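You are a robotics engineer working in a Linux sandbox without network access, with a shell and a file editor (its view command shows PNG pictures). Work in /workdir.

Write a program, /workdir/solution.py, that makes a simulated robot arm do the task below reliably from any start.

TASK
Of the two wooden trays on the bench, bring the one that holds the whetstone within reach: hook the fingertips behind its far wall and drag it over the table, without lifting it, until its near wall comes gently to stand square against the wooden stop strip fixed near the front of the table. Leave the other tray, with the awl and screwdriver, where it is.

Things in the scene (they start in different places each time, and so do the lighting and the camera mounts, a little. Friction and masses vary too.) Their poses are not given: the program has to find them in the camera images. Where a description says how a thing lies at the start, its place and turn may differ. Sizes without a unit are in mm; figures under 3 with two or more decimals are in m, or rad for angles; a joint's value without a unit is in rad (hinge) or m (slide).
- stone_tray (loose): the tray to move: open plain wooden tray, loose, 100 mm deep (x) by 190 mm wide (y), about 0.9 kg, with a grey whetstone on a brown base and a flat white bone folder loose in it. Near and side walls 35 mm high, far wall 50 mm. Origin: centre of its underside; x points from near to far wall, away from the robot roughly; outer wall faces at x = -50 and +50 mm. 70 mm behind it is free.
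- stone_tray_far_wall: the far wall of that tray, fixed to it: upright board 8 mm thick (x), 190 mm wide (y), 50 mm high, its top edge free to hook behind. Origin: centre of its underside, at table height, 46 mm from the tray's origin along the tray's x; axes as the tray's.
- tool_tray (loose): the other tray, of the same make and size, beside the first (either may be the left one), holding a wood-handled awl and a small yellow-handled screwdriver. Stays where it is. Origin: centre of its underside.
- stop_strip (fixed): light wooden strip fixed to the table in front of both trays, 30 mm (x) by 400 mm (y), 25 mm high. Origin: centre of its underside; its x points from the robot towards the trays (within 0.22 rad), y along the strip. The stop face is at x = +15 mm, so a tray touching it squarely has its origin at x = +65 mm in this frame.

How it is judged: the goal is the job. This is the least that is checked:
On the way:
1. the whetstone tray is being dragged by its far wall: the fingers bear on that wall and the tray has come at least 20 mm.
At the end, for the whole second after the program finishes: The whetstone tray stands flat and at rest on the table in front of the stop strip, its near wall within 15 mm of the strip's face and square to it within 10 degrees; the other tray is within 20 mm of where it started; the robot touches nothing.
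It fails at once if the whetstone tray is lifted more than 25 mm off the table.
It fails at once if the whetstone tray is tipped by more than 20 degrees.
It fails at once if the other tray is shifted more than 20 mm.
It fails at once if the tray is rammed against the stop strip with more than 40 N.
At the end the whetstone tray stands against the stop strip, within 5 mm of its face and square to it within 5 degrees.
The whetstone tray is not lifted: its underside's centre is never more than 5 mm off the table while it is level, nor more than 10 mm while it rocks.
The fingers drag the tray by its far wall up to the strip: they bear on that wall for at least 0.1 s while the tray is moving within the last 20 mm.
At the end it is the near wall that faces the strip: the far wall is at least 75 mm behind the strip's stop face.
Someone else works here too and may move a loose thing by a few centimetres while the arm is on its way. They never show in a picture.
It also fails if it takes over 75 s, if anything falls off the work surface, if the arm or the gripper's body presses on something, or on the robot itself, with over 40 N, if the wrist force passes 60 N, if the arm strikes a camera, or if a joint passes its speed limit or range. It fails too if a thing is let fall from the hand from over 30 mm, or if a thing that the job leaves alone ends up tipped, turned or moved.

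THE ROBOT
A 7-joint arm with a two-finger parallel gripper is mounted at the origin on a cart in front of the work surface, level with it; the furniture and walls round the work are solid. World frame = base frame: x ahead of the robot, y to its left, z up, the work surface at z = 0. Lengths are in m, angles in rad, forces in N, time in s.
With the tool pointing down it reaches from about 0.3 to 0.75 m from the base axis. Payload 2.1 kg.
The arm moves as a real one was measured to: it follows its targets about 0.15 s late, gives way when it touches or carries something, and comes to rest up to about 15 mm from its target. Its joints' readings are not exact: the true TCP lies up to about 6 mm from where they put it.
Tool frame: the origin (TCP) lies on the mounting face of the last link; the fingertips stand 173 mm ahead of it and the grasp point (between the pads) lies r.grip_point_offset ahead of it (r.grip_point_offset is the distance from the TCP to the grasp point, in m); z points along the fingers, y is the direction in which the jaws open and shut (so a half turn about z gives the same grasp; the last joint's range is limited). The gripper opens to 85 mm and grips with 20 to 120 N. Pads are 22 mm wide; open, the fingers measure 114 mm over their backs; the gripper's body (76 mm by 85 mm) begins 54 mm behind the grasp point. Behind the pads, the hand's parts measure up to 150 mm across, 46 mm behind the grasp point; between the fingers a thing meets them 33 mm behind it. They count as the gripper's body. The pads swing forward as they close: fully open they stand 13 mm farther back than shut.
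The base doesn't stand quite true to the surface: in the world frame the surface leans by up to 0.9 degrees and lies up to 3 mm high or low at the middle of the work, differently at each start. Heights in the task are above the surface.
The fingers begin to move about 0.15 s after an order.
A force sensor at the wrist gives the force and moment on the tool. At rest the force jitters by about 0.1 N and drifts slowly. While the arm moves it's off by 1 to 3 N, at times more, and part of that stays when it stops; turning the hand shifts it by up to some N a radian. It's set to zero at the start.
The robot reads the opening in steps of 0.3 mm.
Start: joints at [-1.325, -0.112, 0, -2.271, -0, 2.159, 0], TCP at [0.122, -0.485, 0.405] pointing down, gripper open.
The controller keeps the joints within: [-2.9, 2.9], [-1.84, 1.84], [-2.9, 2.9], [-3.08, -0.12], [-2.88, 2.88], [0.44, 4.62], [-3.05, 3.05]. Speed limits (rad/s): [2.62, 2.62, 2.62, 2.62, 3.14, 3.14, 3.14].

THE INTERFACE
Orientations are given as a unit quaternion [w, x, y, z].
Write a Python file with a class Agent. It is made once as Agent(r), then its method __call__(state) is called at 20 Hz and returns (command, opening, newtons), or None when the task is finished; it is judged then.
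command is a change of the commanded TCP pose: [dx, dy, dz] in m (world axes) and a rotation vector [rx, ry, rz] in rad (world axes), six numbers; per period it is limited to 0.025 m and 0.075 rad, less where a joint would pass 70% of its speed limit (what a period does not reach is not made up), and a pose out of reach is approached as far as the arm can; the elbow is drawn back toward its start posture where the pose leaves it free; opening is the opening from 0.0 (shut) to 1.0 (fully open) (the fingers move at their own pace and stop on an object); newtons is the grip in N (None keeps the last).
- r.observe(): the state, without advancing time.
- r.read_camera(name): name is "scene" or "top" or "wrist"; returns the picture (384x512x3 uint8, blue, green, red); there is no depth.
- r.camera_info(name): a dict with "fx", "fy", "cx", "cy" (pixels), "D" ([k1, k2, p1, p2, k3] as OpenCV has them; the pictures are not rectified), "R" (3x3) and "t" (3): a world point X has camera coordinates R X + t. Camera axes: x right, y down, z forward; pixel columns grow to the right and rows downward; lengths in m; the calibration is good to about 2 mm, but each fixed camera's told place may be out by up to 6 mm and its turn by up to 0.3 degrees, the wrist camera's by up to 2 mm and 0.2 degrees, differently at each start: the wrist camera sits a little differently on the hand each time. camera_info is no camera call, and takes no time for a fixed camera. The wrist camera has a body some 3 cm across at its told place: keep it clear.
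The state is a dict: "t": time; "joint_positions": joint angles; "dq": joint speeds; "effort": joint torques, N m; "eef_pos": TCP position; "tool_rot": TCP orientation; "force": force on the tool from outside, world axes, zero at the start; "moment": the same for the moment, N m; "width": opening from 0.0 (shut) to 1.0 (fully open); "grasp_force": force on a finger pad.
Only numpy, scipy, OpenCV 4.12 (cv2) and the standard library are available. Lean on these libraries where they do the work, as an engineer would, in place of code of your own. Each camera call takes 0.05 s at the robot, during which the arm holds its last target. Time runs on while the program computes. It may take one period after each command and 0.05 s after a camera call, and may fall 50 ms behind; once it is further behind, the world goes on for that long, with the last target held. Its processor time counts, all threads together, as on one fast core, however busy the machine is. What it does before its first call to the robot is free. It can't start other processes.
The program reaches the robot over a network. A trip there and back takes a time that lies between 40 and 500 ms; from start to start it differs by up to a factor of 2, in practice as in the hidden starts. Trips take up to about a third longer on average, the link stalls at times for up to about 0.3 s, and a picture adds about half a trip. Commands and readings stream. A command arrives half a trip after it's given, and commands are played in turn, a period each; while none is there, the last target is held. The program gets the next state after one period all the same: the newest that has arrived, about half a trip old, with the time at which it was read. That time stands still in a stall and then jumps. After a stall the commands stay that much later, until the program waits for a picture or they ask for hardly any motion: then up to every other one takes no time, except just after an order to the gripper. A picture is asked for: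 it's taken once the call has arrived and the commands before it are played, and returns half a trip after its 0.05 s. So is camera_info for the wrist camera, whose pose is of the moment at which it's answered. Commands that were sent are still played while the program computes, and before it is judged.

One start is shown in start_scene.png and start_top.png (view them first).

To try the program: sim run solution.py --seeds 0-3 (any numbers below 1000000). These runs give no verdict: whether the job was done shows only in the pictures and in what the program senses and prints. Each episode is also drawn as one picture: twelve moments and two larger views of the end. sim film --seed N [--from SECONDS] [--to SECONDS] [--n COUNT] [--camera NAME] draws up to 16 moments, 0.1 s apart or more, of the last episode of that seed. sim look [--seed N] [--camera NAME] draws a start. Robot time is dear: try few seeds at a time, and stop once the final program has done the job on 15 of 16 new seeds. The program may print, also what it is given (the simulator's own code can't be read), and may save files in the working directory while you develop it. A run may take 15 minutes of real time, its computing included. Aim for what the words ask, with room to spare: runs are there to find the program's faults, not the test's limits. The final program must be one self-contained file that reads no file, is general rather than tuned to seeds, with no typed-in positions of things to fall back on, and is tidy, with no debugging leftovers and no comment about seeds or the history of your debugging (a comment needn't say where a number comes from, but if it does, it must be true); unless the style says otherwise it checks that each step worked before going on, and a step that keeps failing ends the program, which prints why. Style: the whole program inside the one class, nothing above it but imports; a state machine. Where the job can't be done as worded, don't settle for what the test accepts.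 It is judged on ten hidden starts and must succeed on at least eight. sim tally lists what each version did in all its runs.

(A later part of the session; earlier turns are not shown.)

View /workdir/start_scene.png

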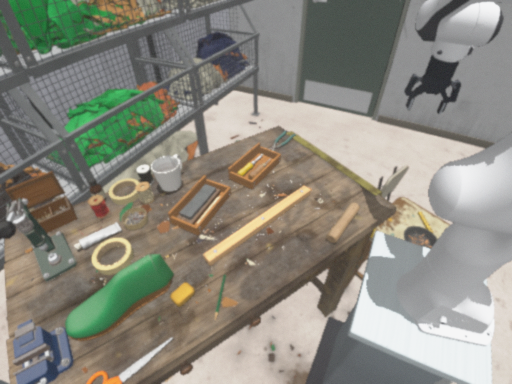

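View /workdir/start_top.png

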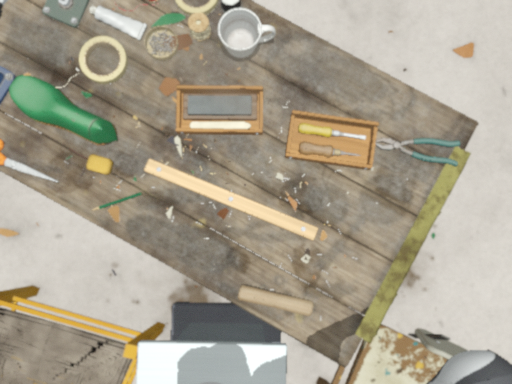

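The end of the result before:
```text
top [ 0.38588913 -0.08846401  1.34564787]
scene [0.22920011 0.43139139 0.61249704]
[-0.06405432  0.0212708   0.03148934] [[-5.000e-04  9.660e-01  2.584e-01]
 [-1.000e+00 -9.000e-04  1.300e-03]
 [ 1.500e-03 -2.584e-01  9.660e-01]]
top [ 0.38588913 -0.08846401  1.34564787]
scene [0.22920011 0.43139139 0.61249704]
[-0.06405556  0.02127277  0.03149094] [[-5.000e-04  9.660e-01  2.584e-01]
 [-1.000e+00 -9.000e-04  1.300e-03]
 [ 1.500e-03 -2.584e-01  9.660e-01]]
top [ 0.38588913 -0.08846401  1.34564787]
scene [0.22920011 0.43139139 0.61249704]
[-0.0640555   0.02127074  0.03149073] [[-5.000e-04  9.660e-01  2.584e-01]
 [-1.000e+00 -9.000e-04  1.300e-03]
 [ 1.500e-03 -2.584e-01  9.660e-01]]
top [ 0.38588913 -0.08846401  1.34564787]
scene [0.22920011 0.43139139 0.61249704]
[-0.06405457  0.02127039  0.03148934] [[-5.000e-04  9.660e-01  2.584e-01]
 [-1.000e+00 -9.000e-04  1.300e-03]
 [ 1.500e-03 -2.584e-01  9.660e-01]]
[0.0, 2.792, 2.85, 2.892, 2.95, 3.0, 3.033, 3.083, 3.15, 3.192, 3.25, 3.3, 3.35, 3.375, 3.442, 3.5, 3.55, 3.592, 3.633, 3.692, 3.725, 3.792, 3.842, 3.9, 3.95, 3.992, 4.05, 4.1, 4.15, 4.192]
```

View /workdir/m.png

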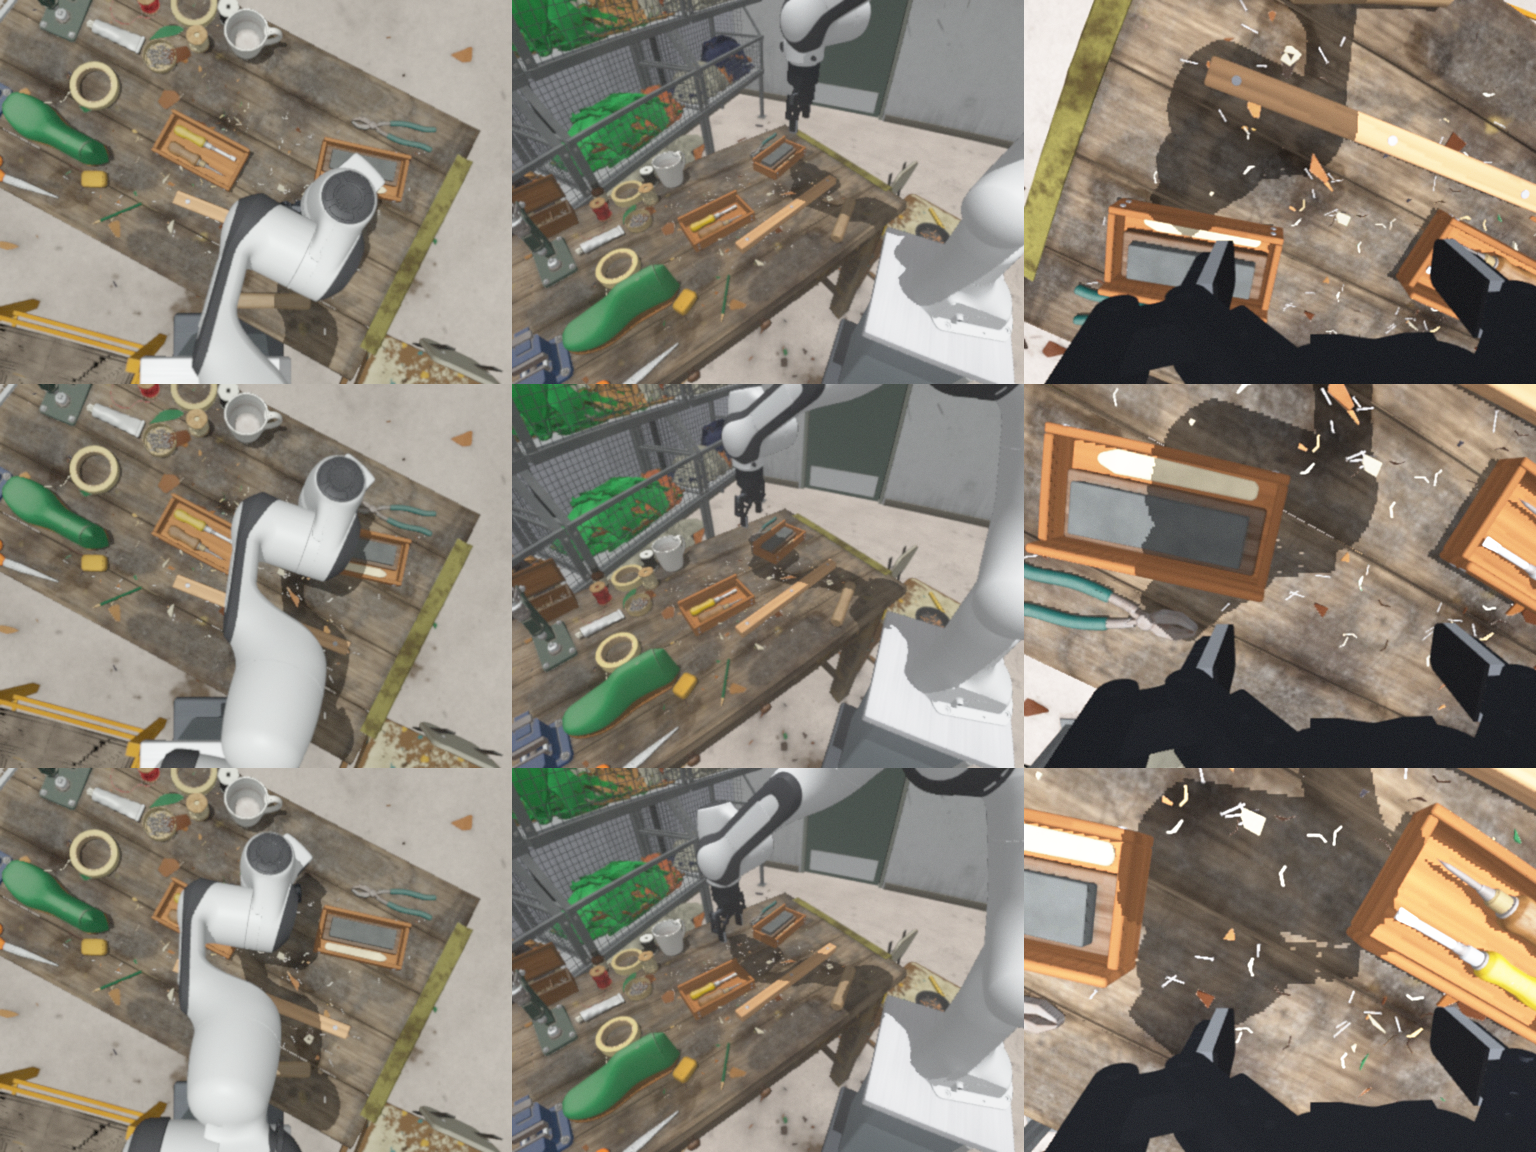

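```bash
cd /workdir; mkdir -p looks; for i in 1 2 3 4 5 6 7 8; do cp pics/look_$i.png looks/$((i-1)).png; done; for s in $(seq 8 35); do f=$(sim look --seed $s --camera top | awk '{print $2}'); cp $f looks/$s.png; done
python3 -c "
import cv2,numpy as np,pickle
sh,log=pickle.load(open('d/probe.pkl','rb'))
def f(im):
  l=np.log(im.astype(np.float32)+8)
  return np.hstack([im,cv2.applyColorMap(np.clip((l[...,2]-l[...,0])*200,0,255).astype(np.uint8),cv2.COLORMAP_TURBO),cv2.applyColorMap(np.clip((l[...,2]-l[...,1])*400,0,255).astype(np.uint8),cv2.COLORMAP_TURBO)])
cv2.imwrite('m.png',np.vstack([f(sh[0][1]),f(sh[5][1]),f(sh[8][1]),f(cv2.imread('looks/6.png'))]))
p=np.array(log[0][0]['eef_pos'])
for i,(st,c) in enumerate(log):
  if c is not None: p=p+c[:3]
  if i%5==0: print(i,round(st['t'],2),(p*1e3).round(1),(st['eef_pos']*1e3).round(1),st['force'].round(1))
"
```

View /workdir/m.png

```text
0 0.0 [ 121.7 -484.3  404.3] [ 121.5 -484.4  404.3] [0. 0. 0.]
5 3.0 [ 128.4 -478.5  404.2] [ 121.5 -484.4  404.3] [ 0.1 -0.2 -0.1]
10 3.25 [ 143.3 -465.6  404. ] [ 121.5 -484.4  404.3] [ 0.2 -0.  -0. ]
15 3.5 [ 165.2 -446.7  403.7] [ 121.6 -484.4  404.3] [-0.1  0.1 -0.1]
20 3.73 [ 192.5 -423.   403.3] [ 128.4 -481.7  402.6] [-1.  -0.2 -0.1]
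25 3.99 [ 223.8 -395.9  402.9] [ 147.6 -470.8  399.8] [-0.7  0.5  0.3]
30 4.24 [ 257.7 -366.5  402.5] [ 170.2 -451.5  400.5] [-0.5 -0.5  0.5]
35 4.5 [ 292.8 -336.1  402. ] [ 198.9 -426.5  400.3] [-1.  -0.1 -0.5]
40 4.75 [ 327.6 -306.   401.6] [ 230.2 -399.   400. ] [-1.7 -0.9  0.4]
45 5.0 [ 360.6 -277.4  401.2] [ 264.2 -368.8  399.8] [-1.2 -0.6 -0.1]
50 5.25 [ 390.5 -251.5  400.8] [ 299.2 -337.3  399.6] [-2.1 -1.7  0.4]
55 5.49 [ 415.8 -229.6  400.4] [ 331.  -306.2  399.1] [-2.4 -1.   0.6]
60 5.75 [ 435.1 -212.9  400.2] [ 360.5 -273.1  400.6] [-2.4 -1.   0.3]
65 5.98 [ 446.9 -202.7  400. ] [ 385.1 -247.3  403. ] [-2.5 -0.3  0.6]
70 6.25 [ 450. -200.  400.] [ 411.5 -225.   401.6] [-3.5 -1.2  0.1]
75 6.5 [ 450. -200.  400.] [ 430.6 -209.5  401.2] [-3.8 -1.5 -0.2]
80 6.73 [ 450. -200.  400.] [ 442.1 -200.   400.8] [-3.1 -1.5  0. ]
85 6.99 [ 450. -200.  400.] [ 446.1 -197.4  400.4] [-3.2 -1.3  0.1]
90 7.25 [ 450. -200.  400.] [ 445.8 -198.3  400.6] [-3.4 -1.4 -0.3]
95 7.47 [ 450.3 -200.   399.9] [ 445.9 -198.   400.7] [-3.2 -1.7 -0.1]
100 10.78 [ 459.1 -200.   395.7] [ 445.8 -198.2  400.6] [-3.  -1.5  0. ]
105 11.03 [ 477.8 -200.   387. ] [ 445.8 -198.2  400.6] [-3.2 -1.4  0.1]
110 11.28 [ 502.8 -200.   375.4] [ 446.1 -198.   400.5] [-3.5 -1.7  0. ]
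115 11.53 [ 530.6 -200.   362.4] [ 453.2 -197.2  397.5] [-3.7 -1.5 -0.1]
120 11.78 [ 557.7 -200.   349.7] [ 471.5 -197.   388.3] [-3.5 -1.8  0.3]
125 12.04 [ 580.6 -200.   339. ] [ 497.5 -196.9  375.9] [-3.6 -1.7 -0.2]
130 12.27 [ 595.8 -200.   332. ] [ 522.1 -196.8  364.4] [-3.8 -1.2 -0.3]
135 12.53 [ 600. -200.  330.] [ 550.2 -197.2  351. ] [-3.5 -0.9 -0.1]
140 12.79 [ 600. -200.  330.] [ 574.8 -197.8  339.4] [-3.4 -1.2 -0.3]
145 13.03 [ 600. -200.  330.] [ 589.6 -198.5  332.5] [-3.  -1.7  0.1]
150 13.29 [ 600. -200.  330.] [ 595.4 -199.4  330.1] [-3.3 -1.8 -0.3]
155 13.53 [ 600. -200.  330.] [ 595.7 -199.7  330.5] [-3.7 -1.3 -0.1]
160 13.78 [ 600.  -199.8  329.9] [ 595.7 -199.6  330.3] [-3.5 -1.6 -0. ]
165 17.07 [ 601.2 -193.9  327. ] [ 595.9 -199.7  330.3] [-3.5 -1.6 -0.1]
170 17.32 [ 603.7 -181.5  320.7] [ 595.9 -199.7  330.3] [-3.4 -1.6 -0. ]
175 17.55 [ 607.  -164.8  312.4] [ 596.  -199.4  330.3] [-3.5 -1.6 -0.3]
180 17.82 [ 610.7 -146.3  303.1] [ 598.3 -192.3  328.1] [-3.1 -1.7  0.3]
185 18.04 [ 614.4 -128.2  294.1] [ 601.6 -181.3  322.6] [-3.1 -1.6  0.2]
190 18.32 [ 617.4 -112.9  286.5] [ 605.5 -163.9  314. ] [-3.1 -1.9  0.6]
195 18.56 [ 619.4 -102.8  281.4] [ 609.  -146.1  305. ] [-4.1 -1.6  0.7]
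200 18.81 [ 620. -100.  280.] [ 612.5 -128.3  296.1] [-2.9 -0.8  0.3]
205 19.07 [ 620. -100.  280.] [ 615.6 -112.6  288.3] [-3.7 -1.8 -0.1]
210 19.32 [ 620. -100.  280.] [ 617.6 -102.9  283.4] [-3.5 -1.6 -0.3]
215 19.57 [ 620. -100.  280.] [ 618.2 -100.6  282.1] [-3.1 -1.6  0.3]
220 19.82 [ 620. -100.  280.] [ 618.1 -101.3  282.1] [-3.3 -1.5  0.2]
```

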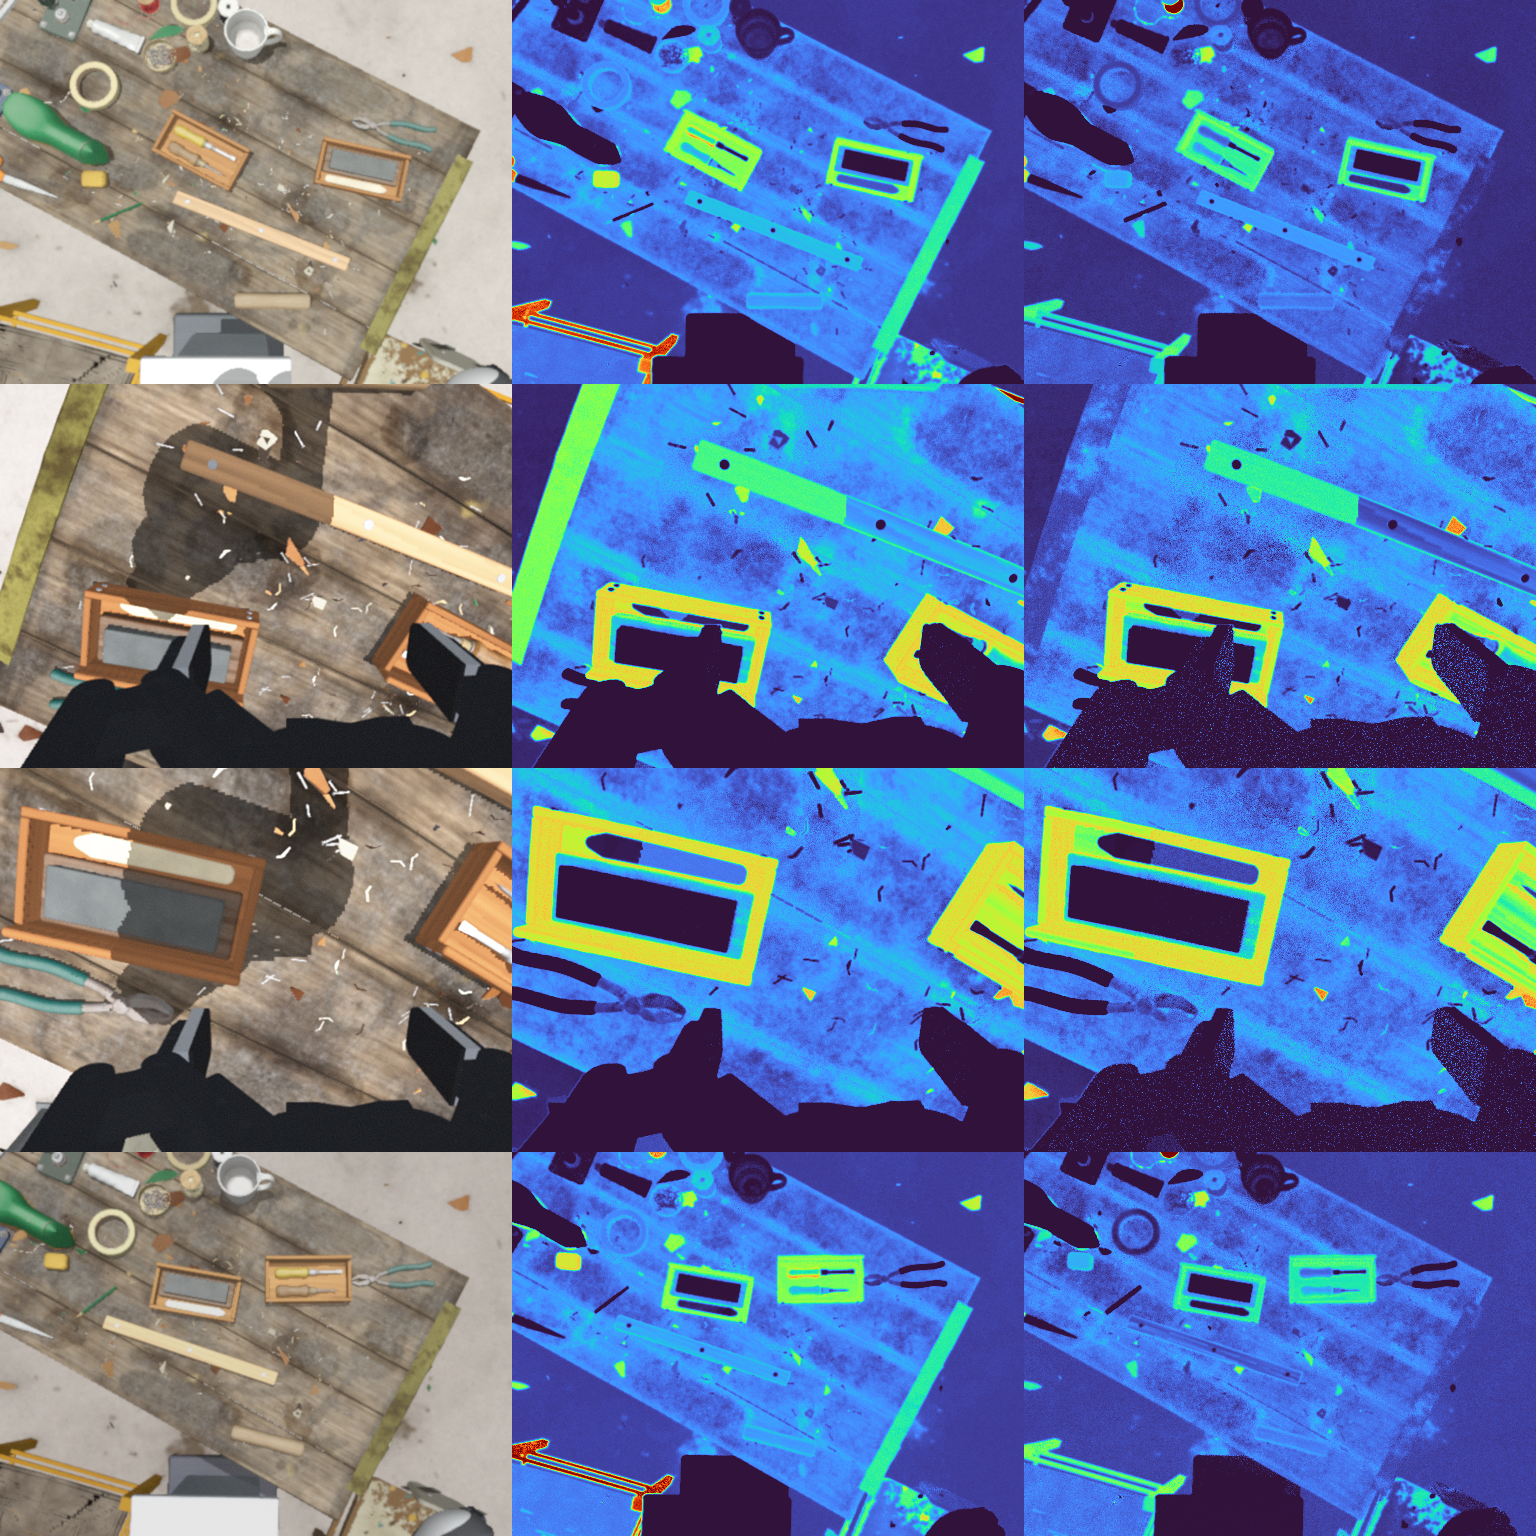

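```bash
cd /workdir; cat > vis.py <<'E'
import cv2
import numpy as np
from scipy.optimize import least_squares
from scipy.spatial.transform import Rotation


class Agent:
    TRAY = {"half": (0.050, 0.095), "heights": (0.050, 0.035, 0.035, 0.035), "cue": "wood"}
    STRIP = {"half": (0.015, 0.200), "heights": (0.025,) * 4, "cue": "light"}
    SIDES = np.array([[1.0, 0.0], [0.0, 1.0], [-1.0, 0.0], [0.0, -1.0]])
#BEGIN
    # ---------------------------------------------------------------- geometry
    # A pose is [x, y, z, yaw] of the centre of a thing's underside, in the world frame.

    @staticmethod
    def turn(yaw):
        c, s = np.cos(yaw), np.sin(yaw)
        return np.array([[c, -s, 0.0], [s, c, 0.0], [0.0, 0.0, 1.0]])

    def to_world(self, pose, points):
        return np.asarray(points) @ self.turn(pose[3]).T + pose[:3]

    def to_local(self, pose, points):
        return (np.asarray(points) - pose[:3]) @ self.turn(pose[3])

    def compose(self, frame, pose):
        return np.r_[self.to_world(frame, pose[:3]), frame[3] + pose[3]]

    def relative(self, frame, pose):
        return np.r_[self.to_local(frame, pose[:3]), pose[3] - frame[3]]

    def side_points(self, model, side, shares, z):
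        """Points along one side of a model at height z; shares run from -1 to 1."""
        normal = self.SIDES[side]
        xy = (normal + np.outer(shares, [-normal[1], normal[0]])) * model["half"]
        return np.c_[xy, np.full(len(xy), z)]

    # ------------------------------------------------------------------ vision

    @staticmethod
    def make_view(image, info, rot, shift):
        """A picture with its calibration and two cues: orange wood and light wood."""
        log = np.log(cv2.GaussianBlur(image.astype(np.float32), (0, 0), 0.7) + 8.0)
        return {
            "K": np.array([[info["fx"], 0, info["cx"]], [0, info["fy"], info["cy"]], [0, 0, 1.0]]),
            "D": np.asarray(info["D"], float), "R": rot, "t": shift, "eye": -rot.T @ shift,
            "wood": log[..., 2] - log[..., 0], "light": log[..., 2].copy(),
            "clear": np.ones(image.shape[:2], np.float32),
        }

    @staticmethod
    def project(view, points):
        rvec = cv2.Rodrigues(view["R"])[0]
        return cv2.projectPoints(points, rvec, view["t"], view["K"], view["D"])[0].reshape(-1, 2)

    @staticmethod
    def sample(layer, pixels):
        return cv2.remap(layer, pixels.astype(np.float32), None, cv2.INTER_LINEAR)

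    def plan_pixels(self, view, pose, height, cells, cell):
        """The pixel under each cell of a level grid centred on a pose (columns x, rows y)."""
        corner = self.to_world(pose, [-cells[0] * cell, -cells[1] * cell, height])
        grid = np.c_[view["R"] @ self.turn(pose[3])[:, :2] * cell, view["R"] @ corner + view["t"]]
        size = (2 * cells[0] + 1, 2 * cells[1] + 1)
        return cv2.initUndistortRectifyMap(
            view["K"], view["D"], np.linalg.inv(grid), np.eye(3), size, cv2.CV_32FC2)[0]

    def template(self, view, model, pose, height, cell):
        """The model's outline as the camera sees it on a level plane: plus inside, minus outside."""
        corners = np.vstack([self.side_points(model, side, [-1, 1], z)
                             for side, top in enumerate(model["heights"])
                             for z in ((0.0, top) if model is self.TRAY else (top,))])
        eye = self.to_local(pose, view["eye"])
        flat = eye[:2] + (corners[:, :2] - eye[:2]) * (eye[2] - height) / (eye[2] - corners[:, 2:])
        band = round(0.009 / cell)
        cells = np.ceil(np.abs(flat).max(axis=0) / cell).astype(int) + band + 1
        body = np.zeros(2 * cells[::-1] + 1, np.float32)
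        cv2.fillConvexPoly(body, cv2.convexHull(np.int32(np.round(flat / cell) + cells)), 1.0)
        kernel = np.ones((2 * band + 1,) * 2)
        inner, outer = body - cv2.erode(body, kernel), cv2.dilate(body, kernel) - body
        return inner / inner.sum() - outer / outer.sum(), cells

    def search(self, view, model, guess, reach, swing, cell, count=1):
        """The best few distinct template matches within reach and swing of a guess."""
        cue = view[model["cue"]]
        if model is self.TRAY:
            cue = np.clip((cue - self.WOOD_LEVEL) / 0.3, -0.5, 0.5)
        else:
            cue = np.clip(cue - cv2.blur(cue, (61, 61)), -0.5, 0.5) * (view["wood"] > 0.1)
        cue = (cue * view["clear"]).astype(np.float32)
        height, spare = np.mean(model["heights"]), round(reach / cell)
        found = []
        for yaw in guess[3] + np.arange(-swing, swing + 0.01, 0.04):
            pose = np.r_[guess[:3], yaw]
            template, cells = self.template(view, model, pose, height, cell)
            plan = self.sample(cue, self.plan_pixels(view, pose, height, cells + spare, cell))
            scores = cv2.matchTemplate(plan, template, cv2.TM_CCORR)
            for _ in range(count):
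                _, score, _, at = cv2.minMaxLoc(scores)
                offset = (np.array(at) - spare) * cell
                found.append((score, self.compose(pose, np.r_[offset, 0.0, 0.0])))
                cv2.circle(scores, at, round(0.12 / cell), -1.0, -1)
        best = []
        for _, pose in sorted(found, key=lambda match: -match[0]):
            if all(np.linalg.norm(pose[:2] - other[:2]) > 0.12 for other in best):
                best.append(pose)
        return best[:count]

    def outline(self, view, model, pose):
        """Points on the model's silhouette edges, and the same points moved 1 mm outward."""
        eye = self.to_local(pose, view["eye"])
        points, outward = [], []
        for side, top in enumerate(model["heights"]):
            normal = self.SIDES[side]
            faces_eye = eye[:2] @ normal > model["half"][side % 2]
            if faces_eye and model is self.STRIP:
                continue
            count = max(6, round(model["half"][1 - side % 2] / 0.003))
            edge = self.side_points(model, side, np.linspace(-0.85, 0.85, count),
                                    0.0 if faces_eye else top)
            points.append(edge)
            outward.append(edge + np.r_[normal, 0.0] * 0.001)
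        return np.vstack(points), np.vstack(outward)

    def fit(self, view, model, guess, free_height=False):
        """Fit the silhouette to the picture's edges; None if too little of it agrees."""
        pose = guess.copy()
        trust = 1.0 / np.array([0.01, 0.01, 0.01 if free_height else 1e-5, 0.1])
        for reach in (9.0, 5.0, 3.5):
            points, outward = self.outline(view, model, pose)
            world = self.to_world(pose, points)
            pixels = self.project(view, world)
            per_mm = self.project(view, self.to_world(pose, outward)) - pixels
            along = self.project(view, world + np.cross([0, 0, 1], outward - points)
                                 @ self.turn(pose[3]).T) - pixels
            normal = along[:, ::-1] * [1, -1] / np.linalg.norm(along, axis=1, keepdims=True)
            scale = np.sum(normal * per_mm, axis=1, keepdims=True)
            normal *= np.sign(scale)
            half = max(reach * np.median(np.abs(scale)), 2.5)
            steps = np.arange(-half - 1.0, half + 1.01, 0.25)
            lines = pixels[:, None] + steps[:, None] * normal[:, None]
            seen = self.sample(view["clear"], lines).min(axis=1) > 0.99
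            profile = self.sample(view[model["cue"]], lines)
            drop = profile[:, :-8] - profile[:, 8:]
            edges = pixels + steps[4:-4][drop.argmax(axis=1), None] * normal
            use = seen & (drop.max(axis=1) > 0.08)
            if use.sum() < 15:
                return None

            def errors(trial):
                miss = self.project(view, self.to_world(trial, points[use])) - edges[use]
                return np.r_[np.sum(miss * normal[use], axis=1), (trial - guess) * trust]

            result = least_squares(errors, pose, loss="soft_l1" if reach > 5 else "cauchy",
                                   x_scale=1.0 / trust, max_nfev=12)
            pose = result.x
        agree = np.sum(np.abs(result.fun[:-4]) < 2.0)
        self.stats = (agree, seen.sum(), np.median(np.abs(result.fun[:-4])), edges[use], pixels)
        return pose if agree >= max(15, 0.6 * seen.sum()) else None

    def grey_share(self, view, tray):
        """How much of a tray's inside has no wood colour: large only with the whetstone in it."""
        inside = self.sample(view["wood"], self.plan_pixels(view, tray, 0.025, (20, 40), 0.002))
        return np.mean(inside < 0.2)
#END
    WOOD_LEVEL=0.55
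E
cat > t1.py <<'E'
import cv2,numpy as np,pickle,time
from vis import Agent
cv2.setNumThreads(1)
sh,log=pickle.load(open('d/probe.pkl','rb'))
a=Agent(); ci=sh[0][2]
for s in range(36):
    im=cv2.imread(f'looks/{s}.png'); v=a.make_view(im,ci,ci['R'],ci['t']); t=time.time()
    g=np.array([.5,0,0,0.])
    tr=a.search(v,a.TRAY,g,.45,.8,.004,2); st=a.search(v,a.STRIP,g,.45,.8,.004)[0]
    out=[]
    st=a.fit(v,a.STRIP,st); ss=a.stats[:2]
    for p in tr:
        q=a.fit(v,a.TRAY,p); out.append((a.grey_share(v,q),q,a.stats[:2]))
    out.sort(key=lambda x:-x[0]); k=np.array([1e3,1e3,1e3,57.3])
    f=lambda p:(p*k)[[0,1,3]].round().astype(int)
    hook=a.to_world(out[0][1],[.075,0,0])
    print(s,'strip',f(st),ss[0],ss[1],'stone',f(a.relative(st,out[0][1])),'other',f(a.relative(st,out[1][1])),'grey %.2f %.2f'%(out[0][0],out[1][0]),*out[0][2],*out[1][2],'r %.3f'%np.hypot(*hook[:2]),'wood %.2f %.2f'%(np.percentile(a.sample(v['wood'],a.plan_pixels(v,out[1][1],.03,(20,40),.002)),70),np.median(v['wood'][100:250,100:400])),round(time.time()-t,2))
E
python3 t1.py
```

```text
0 strip [423 -93 -22] 79 79 stone [ 203 -156    9] other [114 185  -7] grey 0.65 0.06 98 98 97 98 r 0.709 wood 0.60 0.21 0.3
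1 strip [447 -27 -13] 79 79 stone [149 116  16] other [ 217 -132   18] grey 0.62 0.05 95 98 98 98 r 0.696 wood 0.72 0.26 0.3
2 strip [ 547 -140  -13] 79 79 stone [114 113  -3] other [ 187 -150  -12] grey 0.59 0.05 95 98 90 98 r 0.760 wood 0.68 0.23 0.3
Traceback (most recent call last):
  File "/workdir/t1.py", line 13, in <module>
    q=a.fit(v,a.TRAY,p); out.append((a.grey_share(v,q),q,a.stats[:2]))
                                     ~~~~~~~~~~~~^^^^^
  File "/workdir/vis.py", line 163, in grey_share
    inside = self.sample(view["wood"], self.plan_pixels(view, tray, 0.025, (20, 40), 0.002))
                                       ~~~~~~~~~~~~~~~~^^^^^^^^^^^^^^^^^^^^^^^^^^^^^^^^^^^^
  File "/workdir/vis.py", line 62, in plan_pixels
    corner = self.to_world(pose, [-cells[0] * cell, -cells[1] * cell, height])
  File "/workdir/vis.py", line 21, in to_world
    return np.asarray(points) @ self.turn(pose[3]).T + pose[:3]
                                          ~~~~^^^
TypeError: 'NoneType' object is not subscriptable
```

```bash
cd /workdir; sed -i 's/.004,2); st/.004,4); st/; s/q=a.fit(v,a.TRAY,p); out.append/q=a.fit(v,a.TRAY,p)\n        if q is None: rej.append((p[:2].round(2).tolist(),*map(int,a.stats[:2]))); continue\n        out.append/; s/    out=\[\]/    out=[]; rej=[]/; s/round(time.time()-t,2))/round(time.time()-t,2),len(out),rej)/' t1.py; python3 t1.py
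```

```text
0 strip [423 -93 -22] 79 79 stone [-395  225    6] other [ 203 -156    9] grey 0.97 0.65 39 59 98 98 r 0.321 wood 0.25 0.21 0.37 3 [([0.27, 0.29], 33, 98)]
1 strip [447 -27 -13] 79 79 stone [149 116  16] other [ 217 -132   18] grey 0.62 0.05 95 98 98 98 r 0.696 wood 0.72 0.26 0.44 2 [([0.28, 0.34], 33, 98), ([0.62, -0.07], 41, 98)]
2 strip [ 547 -140  -13] 79 79 stone [114 113  -3] other [ 187 -150  -12] grey 0.59 0.05 95 98 90 98 r 0.760 wood 0.68 0.23 0.45 2 [([0.17, 0.25], 40, 77), ([0.28, 0.29], 34, 98)]
3 strip [392  61 -14] 78 79 stone [ 177 -155   13] other [311  62  18] grey 0.65 0.06 97 98 94 98 r 0.616 wood 0.61 0.19 0.41 2 [([0.17, 0.24], 39, 86), ([0.29, 0.29], 34, 98)]
4 strip [ 413 -102  -19] 79 79 stone [-384  261    5] other [211 -10  15] grey 0.80 0.65 40 58 98 98 r 0.324 wood 0.26 0.22 0.4 3 [([0.24, 0.34], 38, 98)]
5 strip [415 -34 -13] 73 79 stone [-337  227   -1] other [115 101  13] grey 0.97 0.62 39 60 98 98 r 0.322 wood 0.29 0.23 0.44 3 [([0.25, 0.3], 34, 98)]
6 strip [493  60 -19] 76 79 stone [122  31   9] other [ 230 -193   19] grey 0.65 0.04 98 98 98 98 r 0.694 wood 0.59 0.22 0.39 2 [([0.19, 0.27], 47, 94), ([0.29, 0.34], 33, 98)]
7 strip [ 459 -116  -18] 79 79 stone [-419  288    5] other [106 266  27] grey 0.92 0.66 39 64 98 98 r 0.351 wood 0.25 0.22 0.38 3 [([0.29, 0.34], 34, 98)]
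8 strip [362 -79  -9] 78 79 stone [-287  306   -4] other [224 264  11] grey 0.97 0.61 38 56 97 98 r 0.321 wood 0.31 0.25 0.37 3 [([0.24, 0.31], 33, 98)]
9 strip [415 -48 -16] 73 79 stone [111  78  12] other [ 268 -117   11] grey 0.63 0.05 95 98 98 98 r 0.617 wood 0.69 0.23 0.39 2 [([0.27, 0.31], 33, 98), ([0.17, 0.25], 42, 82)]
10 strip [433 -41 -18] 73 79 stone [172 -64  13] other [118 176  17] grey 0.61 0.04 97 98 93 98 r 0.671 wood 0.60 0.23 0.37 2 [([0.16, 0.27], 40, 74), ([0.28, 0.31], 33, 98)]
11 strip [ 447 -126  -16] 79 79 stone [-407  293    1] other [103 135   3] grey 0.80 0.67 39 59 98 98 r 0.328 wood 0.25 0.22 0.43 3 [([0.25, 0.34], 31, 97)]
12 strip [400 -82 -21] 140 146 stone [211  20  18] other [132 229  22] grey 0.63 0.05 97 98 96 98 r 0.694 wood 0.63 0.21 0.46 2 [([0.27, 0.31], 34, 98), ([0.16, 0.27], 43, 73)]
13 strip [432 -41 -11] 79 79 stone [214 114   9] other [ 193 -182    0] grey 0.66 0.05 97 98 98 98 r 0.739 wood 0.60 0.21 0.41 2 [([0.28, 0.3], 36, 98), ([0.16, 0.25], 42, 75)]
14 strip [469 -25 -13] 77 79 stone [-407  204   -1] other [131  60   3] grey 0.92 0.61 37 52 98 98 r 0.309 wood 0.27 0.23 0.34 3 [([0.23, 0.31], 36, 98)]
15 strip [496  35 -20] 79 79 stone [-414   90    6] other [101 -30  -1] grey 0.87 0.64 37 60 98 98 r 0.324 wood 0.25 0.24 0.31 3 [([0.26, 0.31], 36, 98)]
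16 strip [ 484 -144  -17] 73 79 stone [165 -14  24] other [105 278  28] grey 0.63 0.05 98 98 89 98 r 0.740 wood 0.64 0.22 0.33 2 [([0.27, 0.31], 36, 98), ([0.17, 0.25], 41, 83)]
17 strip [ 375 -157  -19] 146 146 stone [219 182  -3] other [232 -57   7] grey 0.61 0.05 98 98 97 98 r 0.715 wood 0.67 0.27 0.35 2 [([0.17, 0.25], 39, 84), ([0.29, 0.3], 33, 98)]
18 strip [409 -62 -20] 139 146 stone [115 213  25] other [241 -73  13] grey 0.61 0.05 95 98 97 98 r 0.672 wood 0.62 0.22 0.5 2 [([0.16, 0.24], 38, 73), ([0.26, 0.31], 32, 98)]
19 strip [ 392 -138  -19] 73 79 stone [-372  295    6] other [118 267  10] grey 0.97 0.62 39 60 96 98 r 0.324 wood 0.28 0.22 0.49 3 [([0.26, 0.32], 34, 98)]
20 strip [456 -53 -12] 79 79 stone [-376  249    0] other [125 -68  21] grey 0.96 0.64 44 61 98 98 r 0.334 wood 0.25 0.21 0.47 3 [([0.26, 0.31], 34, 98)]
21 strip [430 -13 -13] 73 79 stone [-349  229   -3] other [122 -82  10] grey 0.97 0.63 39 60 98 98 r 0.343 wood 0.25 0.21 0.44 3 [([0.27, 0.34], 33, 96)]
22 strip [ 475 -141  -19] 73 79 stone [-447  280    3] other [152  -7  10] grey 0.97 0.62 39 60 97 98 r 0.326 wood 0.29 0.23 0.5 3 [([0.26, 0.29], 33, 98)]
23 strip [491  14 -15] 79 79 stone [ 197 -127   15] other [117  95   4] grey 0.60 0.04 98 98 96 98 r 0.741 wood 0.68 0.24 0.43 2 [([0.18, 0.29], 38, 91), ([0.29, 0.35], 32, 89)]
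24 strip [467 -13 -19] 79 79 stone [161  98  15] other [ 235 -160   17] grey 0.66 0.05 98 98 98 98 r 0.727 wood 0.65 0.23 0.48 2 [([0.18, 0.25], 39, 91), ([0.28, 0.31], 38, 98)]
25 strip [ 391 -128  -18] 72 79 stone [129 -29  11] other [133 234  29] grey 0.60 0.05 98 98 98 98 r 0.613 wood 0.63 0.22 0.44 2 [([0.16, 0.28], 40, 72), ([0.28, 0.35], 34, 95)]
26 strip [473 -94 -21] 79 79 stone [-441  227    6] other [133 -20  29] grey 0.98 0.64 37 60 97 98 r 0.333 wood 0.25 0.19 0.51 3 [([0.27, 0.34], 32, 98)]
27 strip [475 -12 -18] 76 79 stone [194  76  14] other [ 216 -156    2] grey 0.61 0.05 96 98 97 98 r 0.758 wood 0.65 0.22 0.48 2 [([0.29, 0.34], 34, 98), ([0.19, 0.28], 40, 95)]
28 strip [417 -53 -13] 79 79 stone [ 233 -113   13] other [-338  263    0] grey 0.68 0.33 97 98 42 62 r 0.726 wood 0.21 0.19 0.46 3 [([0.26, 0.32], 34, 98)]
29 strip [352  -6 -18] 79 79 stone [-294  190    3] other [ 280 -149   11] grey 0.74 0.60 39 58 98 98 r 0.321 wood 0.29 0.23 0.36 3 [([0.25, 0.32], 37, 98)]
30 strip [494 -56 -15] 74 79 stone [190 -40  24] other [133 174  27] grey 0.63 0.06 97 98 91 98 r 0.753 wood 0.60 0.19 0.4 2 [([0.16, 0.26], 39, 74), ([0.27, 0.2], 35, 98)]
31 strip [435  82 -17] 146 146 stone [-334  103    2] other [198  64  23] grey 0.96 0.64 40 61 94 98 r 0.338 wood 0.26 0.22 0.46 3 [([0.26, 0.31], 35, 98)]
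32 strip [397   6 -15] 145 146 stone [ 253 -167    4] other [184  96 -15] grey 0.67 0.06 98 98 98 98 r 0.712 wood 0.61 0.18 0.41 2 [([0.25, 0.28], 34, 98), ([0.13, 0.24], 26, 57)]
33 strip [440 -96 -16] 79 79 stone [117  -3  10] other [-395  253    1] grey 0.68 0.53 98 98 39 56 r 0.641 wood 0.21 0.18 0.5 3 [([0.26, 0.29], 34, 98)]
34 strip [ 447 -141  -10] 79 79 stone [ 95 199   0] other [190 -27  15] grey 0.61 0.04 98 98 98 98 r 0.649 wood 0.65 0.27 0.41 2 [([0.28, 0.34], 32, 97), ([0.17, 0.25], 38, 87)]
35 strip [444 -58 -19] 78 79 stone [159 -32  24] other [126 227  36] grey 0.61 0.05 98 98 98 98 r 0.672 wood 0.60 0.23 0.43 2 [([0.27, 0.33], 35, 98), ([0.6, 0.23], 31, 98)]
```

```bash
cd /workdir; sed -i 's/if q is None: rej/if q is None or a.stats[0]<70: rej/; s/,len(out),rej)/,len(out))/' t1.py; python3 t1.py | cut -c1-150; python3 -c "
import cv2,numpy as np
im=[cv2.imread(f'looks/{i}.png') for i in (18,34,17,26,20,31)]
cv2.imwrite('m.png',np.vstack([np.hstack(im[0:3]),np.hstack(im[3:6])]))"
```

View /workdir/m.png

```text
0 strip [423 -93 -22] 79 79 stone [ 203 -156    9] other [114 185  -7] grey 0.65 0.06 98 98 97 98 r 0.709 wood 0.60 0.21 0.49 2
1 strip [447 -27 -13] 79 79 stone [149 116  16] other [ 217 -132   18] grey 0.62 0.05 95 98 98 98 r 0.696 wood 0.72 0.26 0.41 2
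2 strip [ 547 -140  -13] 79 79 stone [114 113  -3] other [ 187 -150  -12] grey 0.59 0.05 95 98 90 98 r 0.760 wood 0.68 0.23 0.48 2
3 strip [392  61 -14] 78 79 stone [ 177 -155   13] other [311  62  18] grey 0.65 0.06 97 98 94 98 r 0.616 wood 0.61 0.19 0.42 2
4 strip [ 413 -102  -19] 79 79 stone [211 -10  15] other [109 245  22] grey 0.65 0.05 98 98 98 98 r 0.709 wood 0.60 0.22 0.41 2
5 strip [415 -34 -13] 73 79 stone [115 101  13] other [ 200 -121    8] grey 0.62 0.04 98 98 97 98 r 0.626 wood 0.67 0.23 0.4 2
6 strip [493  60 -19] 76 79 stone [122  31   9] other [ 230 -193   19] grey 0.65 0.04 98 98 98 98 r 0.694 wood 0.59 0.22 0.34 2
7 strip [ 459 -116  -18] 79 79 stone [106 266  27] other [177 -41  20] grey 0.66 0.05 98 98 98 98 r 0.726 wood 0.65 0.22 0.4 2
8 strip [362 -79  -9] 78 79 stone [224 264  11] other [273 -79   3] grey 0.61 0.04 97 98 98 98 r 0.715 wood 0.67 0.25 0.37 2
9 strip [415 -48 -16] 73 79 stone [111  78  12] other [ 268 -117   11] grey 0.63 0.05 95 98 98 98 r 0.617 wood 0.69 0.23 0.48 2
10 strip [433 -41 -18] 73 79 stone [172 -64  13] other [118 176  17] grey 0.61 0.04 97 98 93 98 r 0.671 wood 0.60 0.23 0.5 2
11 strip [ 447 -126  -16] 79 79 stone [103 135   3] other [273 -98   2] grey 0.67 0.06 98 98 97 98 r 0.658 wood 0.67 0.22 0.36 2
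12 strip [400 -82 -21] 140 146 stone [211  20  18] other [132 229  22] grey 0.63 0.05 97 98 96 98 r 0.694 wood 0.63 0.21 0.43 2
13 strip [432 -41 -11] 79 79 stone [214 114   9] other [ 193 -182    0] grey 0.66 0.05 97 98 98 98 r 0.739 wood 0.60 0.21 0.41 2
14 strip [469 -25 -13] 77 79 stone [131  60   3] other [ 165 -179    9] grey 0.61 0.05 98 98 98 98 r 0.684 wood 0.64 0.23 0.46 2
15 strip [496  35 -20] 79 79 stone [101 -30  -1] other [ 250 -157    8] grey 0.64 0.05 98 98 98 98 r 0.653 wood 0.61 0.24 0.36 2
16 strip [ 484 -144  -17] 73 79 stone [165 -14  24] other [105 278  28] grey 0.63 0.05 98 98 89 98 r 0.740 wood 0.64 0.22 0.49 2
17 strip [ 375 -157  -19] 146 146 stone [219 182  -3] other [232 -57   7] grey 0.61 0.05 98 98 97 98 r 0.715 wood 0.67 0.27 0.48 2
18 strip [409 -62 -20] 139 146 stone [115 213  25] other [241 -73  13] grey 0.61 0.05 95 98 97 98 r 0.672 wood 0.62 0.22 0.32 2
19 strip [ 392 -138  -19] 73 79 stone [118 267  10] other [231  49  14] grey 0.62 0.04 96 98 97 98 r 0.668 wood 0.64 0.22 0.35 2
20 strip [456 -53 -12] 79 79 stone [125 -68  21] other [158 175   7] grey 0.64 0.06 98 98 90 98 r 0.652 wood 0.62 0.21 0.29 2
21 strip [430 -13 -13] 73 79 stone [122 -82  10] other [ 99 148   7] grey 0.63 0.05 98 98 98 98 r 0.618 wood 0.60 0.21 0.32 2
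22 strip [ 475 -141  -19] 73 79 stone [152  -7  10] other [138 218  -4] grey 0.62 0.04 97 98 90 98 r 0.721 wood 0.66 0.23 0.49 2
23 strip [491  14 -15] 79 79 stone [ 197 -127   15] other [117  95   4] grey 0.60 0.04 98 98 96 98 r 0.741 wood 0.68 0.24 0.39 2
24 strip [467 -13 -19] 79 79 stone [161  98  15] other [ 235 -160   17] grey 0.66 0.05 98 98 98 98 r 0.727 wood 0.65 0.23 0.49 2
25 strip [ 391 -128  -18] 72 79 stone [129 -29  11] other [133 234  29] grey 0.60 0.05 98 98 98 98 r 0.613 wood 0.63 0.22 0.49 2
26 strip [473 -94 -21] 79 79 stone [133 -20  29] other [ 95 237  15] grey 0.64 0.05 97 98 92 98 r 0.681 wood 0.60 0.19 0.5 2
27 strip [475 -12 -18] 76 79 stone [194  76  14] other [ 216 -156    2] grey 0.61 0.05 96 98 97 98 r 0.758 wood 0.65 0.22 0.49 2
28 strip [417 -53 -13] 79 79 stone [ 233 -113   13] other [160 179  29] grey 0.68 0.06 97 98 98 98 r 0.726 wood 0.62 0.19 0.47 2
29 strip [352  -6 -18] 79 79 stone [ 280 -149   11] other [198 111   3] grey 0.60 0.05 98 98 95 98 r 0.690 wood 0.62 0.23 0.47 2
30 strip [494 -56 -15] 74 79 stone [190 -40  24] other [133 174  27] grey 0.63 0.06 97 98 91 98 r 0.753 wood 0.60 0.19 0.48 2
31 strip [435  82 -17] 146 146 stone [198  64  23] other [ 260 -239    8] grey 0.64 0.06 94 98 97 98 r 0.723 wood 0.65 0.22 0.46 2
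32 strip [397   6 -15] 145 146 stone [ 253 -167    4] other [184  96 -15] grey 0.67 0.06 98 98 98 98 r 0.712 wood 0.61 0.18 0.42 2
33 strip [440 -96 -16] 79 79 stone [117  -3  10] other [103 216  12] grey 0.68 0.06 98 98 97 98 r 0.641 wood 0.63 0.18 0.49 2
34 strip [ 447 -141  -10] 79 79 stone [ 95 199   0] other [190 -27  15] grey 0.61 0.04 98 98 98 98 r 0.649 wood 0.65 0.27 0.46 2
35 strip [444 -58 -19] 78 79 stone [159 -32  24] other [126 227  36] grey 0.61 0.05 98 98 98 98 r 0.672 wood 0.60 0.23 0.43 2
```

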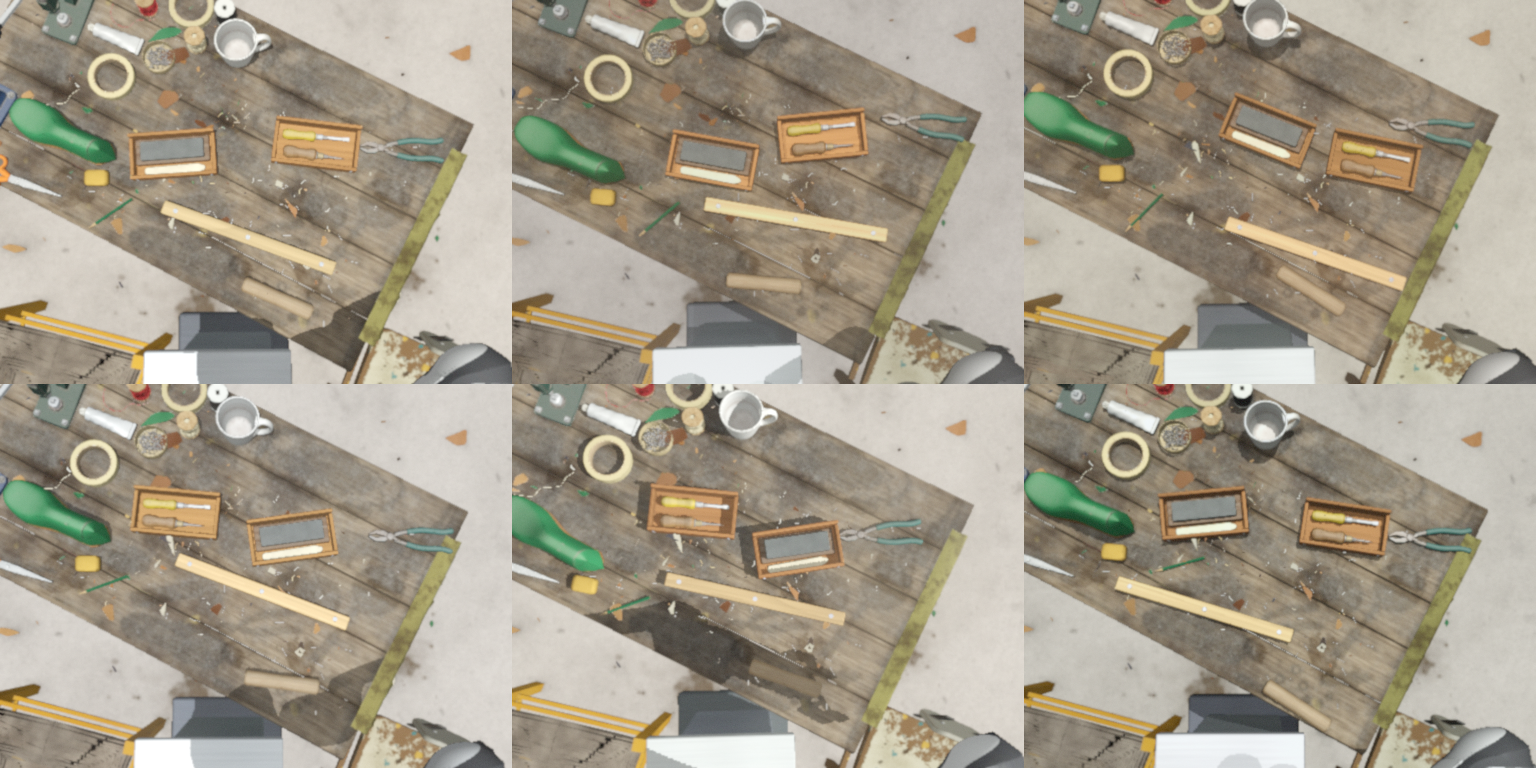

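```bash
cd /workdir; cat > t2.py <<'E'
import cv2,numpy as np,pickle,time
from vis import Agent
sh,log=pickle.load(open('d/probe.pkl','rb'))
a=Agent(); V=[a.make_view(s[1],s[2],s[2]['R'],s[2]['t']) for s in sh]
g=np.array([.5,0,0,0.]);k=np.array([1e3,1e3,1e3,57.3])
tr=[a.fit(V[0],a.TRAY,p) for p in a.search(V[0],a.TRAY,g,.45,.8,.004,2)]; st=a.fit(V[0],a.STRIP,a.search(V[0],a.STRIP,g,.45,.8,.004)[0])
tr.sort(key=lambda p:-a.grey_share(V[0],p))
print([p*k for p in tr],st*k)
for i in (1,4,7,10,5,8,11):
  for p in tr:
    t=time.time(); q=a.search(V[i],a.TRAY,p,.06,.3,.003)[0]; f=a.fit(V[i],a.TRAY,q,sh[i][0]=='wrist')
    print(i,sh[i][0],(q*k).round(1),None if f is None else (f*k).round(1),a.stats[:3],round(time.time()-t,3))
f=a.fit(V[5],a.STRIP,a.search(V[5],a.STRIP,st,.025,.08,.003)[0]); print(f*k,a.stats[:3])
# stone top: area of the grey patch as seen on planes of different height
for i in (0,8):
  T=a.fit(V[i],a.TRAY,a.search(V[i],a.TRAY,tr[0],.06,.3,.003)[0],i==8)
  for h in (.02,.03,.04):
    m=a.sample(V[i]['wood'],a.plan_pixels(V[i],T,h,(200,380),.00025))<0.15
    n,l,s,c=cv2.connectedComponentsWithStats(m.astype(np.uint8)); j=1+s[1:,4].argmax(); m=l==j
    xs=np.where(m.sum(0)>200)[0]; ys=np.where(m.sum(1)>60)[0]
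    print(i,h,(xs[[0,-1]]-200)/4,(ys[[0,-1]]-380)/4)
cv2.imwrite('z.png',np.hstack([cv2.resize(sh[8][1][20:260,0:300],None,fx=3,fy=3),cv2.resize(sh[11][1][20:260,0:200],None,fx=3,fy=3)]))
E
python3 t2.py
```

View /workdir/z.png

```text
[array([ 5.55325634e+02, -3.11570597e+02, -3.59326951e-05, -1.26041062e+01]), array([ 5.97195460e+02,  3.78569160e+01,  2.30405883e-05, -2.80234568e+01])] [ 4.23378580e+02 -9.24662341e+01  7.87474279e-06 -2.14981356e+01]
1 scene [ 548.3 -319.8   -0.    -6.9] [ 545.9 -314.6   -0.   -13.4] (np.int64(98), np.int64(98), np.float64(0.27534658641612214)) 0.054
1 scene [587.6  32.9   0.  -29.2] [589.7  32.4  -0.  -28.2] (np.int64(98), np.int64(98), np.float64(0.2502162384766577)) 0.05
4 scene [ 548.3 -319.8   -0.    -6.9] [ 545.9 -314.3   -0.   -13.7] (np.int64(98), np.int64(98), np.float64(0.2993901562293557)) 0.06
4 scene [587.6  32.9   0.  -29.2] [589.6  32.5  -0.  -28. ] (np.int64(98), np.int64(98), np.float64(0.24598479312458482)) 0.054
7 scene [ 548.7 -316.8   -0.    -6.9] [ 545.  -313.3   -0.   -12.3] (np.int64(98), np.int64(98), np.float64(0.267052988974934)) 0.061
7 scene [587.6  32.9   0.  -29.2] [589.7  32.5  -0.  -28.2] (np.int64(98), np.int64(98), np.float64(0.24796764200875393)) 0.054
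10 scene [ 548.3 -319.8   -0.    -6.9] [ 546.2 -313.4   -0.   -13.4] (np.int64(98), np.int64(98), np.float64(0.2520448004428474)) 0.06
10 scene [587.6  32.9   0.  -29.2] [589.7  32.3  -0.  -28.2] (np.int64(98), np.int64(98), np.float64(0.24675898574852068)) 0.055
5 wrist [ 559.4 -321.6   -0.   -11.5] [ 555.5 -319.1    4.2  -12.8] (np.int64(71), np.int64(98), np.float64(0.29700089683599695)) 0.057
5 wrist [598.4  33.8   0.  -29.2] [597.8  33.3  -3.4 -27.6] (np.int64(57), np.int64(80), np.float64(0.21335564561880396)) 0.053
8 wrist [ 557.1 -318.    -0.   -11.5] [ 555.1 -317.3    4.6  -12.3] (np.int64(98), np.int64(98), np.float64(0.40449306100391946)) 0.056
8 wrist [597.2  37.9   0.  -29.2] [597.3  34.1  -1.6 -28.2] (np.int64(33), np.int64(39), np.float64(0.14832935863378374)) 0.058
11 wrist [ 556.8 -318.1   -0.   -13.8] [ 556.1 -317.5    3.8  -12.5] (np.int64(36), np.int64(36), np.float64(0.17944725624121544)) 0.054
11 wrist [597.2  37.9   0.  -26.9] [596.8  33.9   2.3 -27.7] (np.int64(51), np.int64(56), np.float64(0.14977152761380036)) 0.054
[ 4.22399074e+02 -1.01416944e+02  5.66959119e-05 -2.11447299e+01] (np.int64(130), np.int64(140), np.float64(0.18987697146616822))
0 0.02 [-11.   33.5] [-72.5   70.25]
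0 0.03 [-12.5  31.5] [-70.75  71.  ]
0 0.04 [-14.    29.75] [-68.75  71.75]
8 0.02 [-10.5  35.5] [-79.75  70.5 ]
8 0.03 [-11.75  32.5 ] [-73.5  71. ]
8 0.04 [-12.75  29.75] [-67.25  71.75]
```

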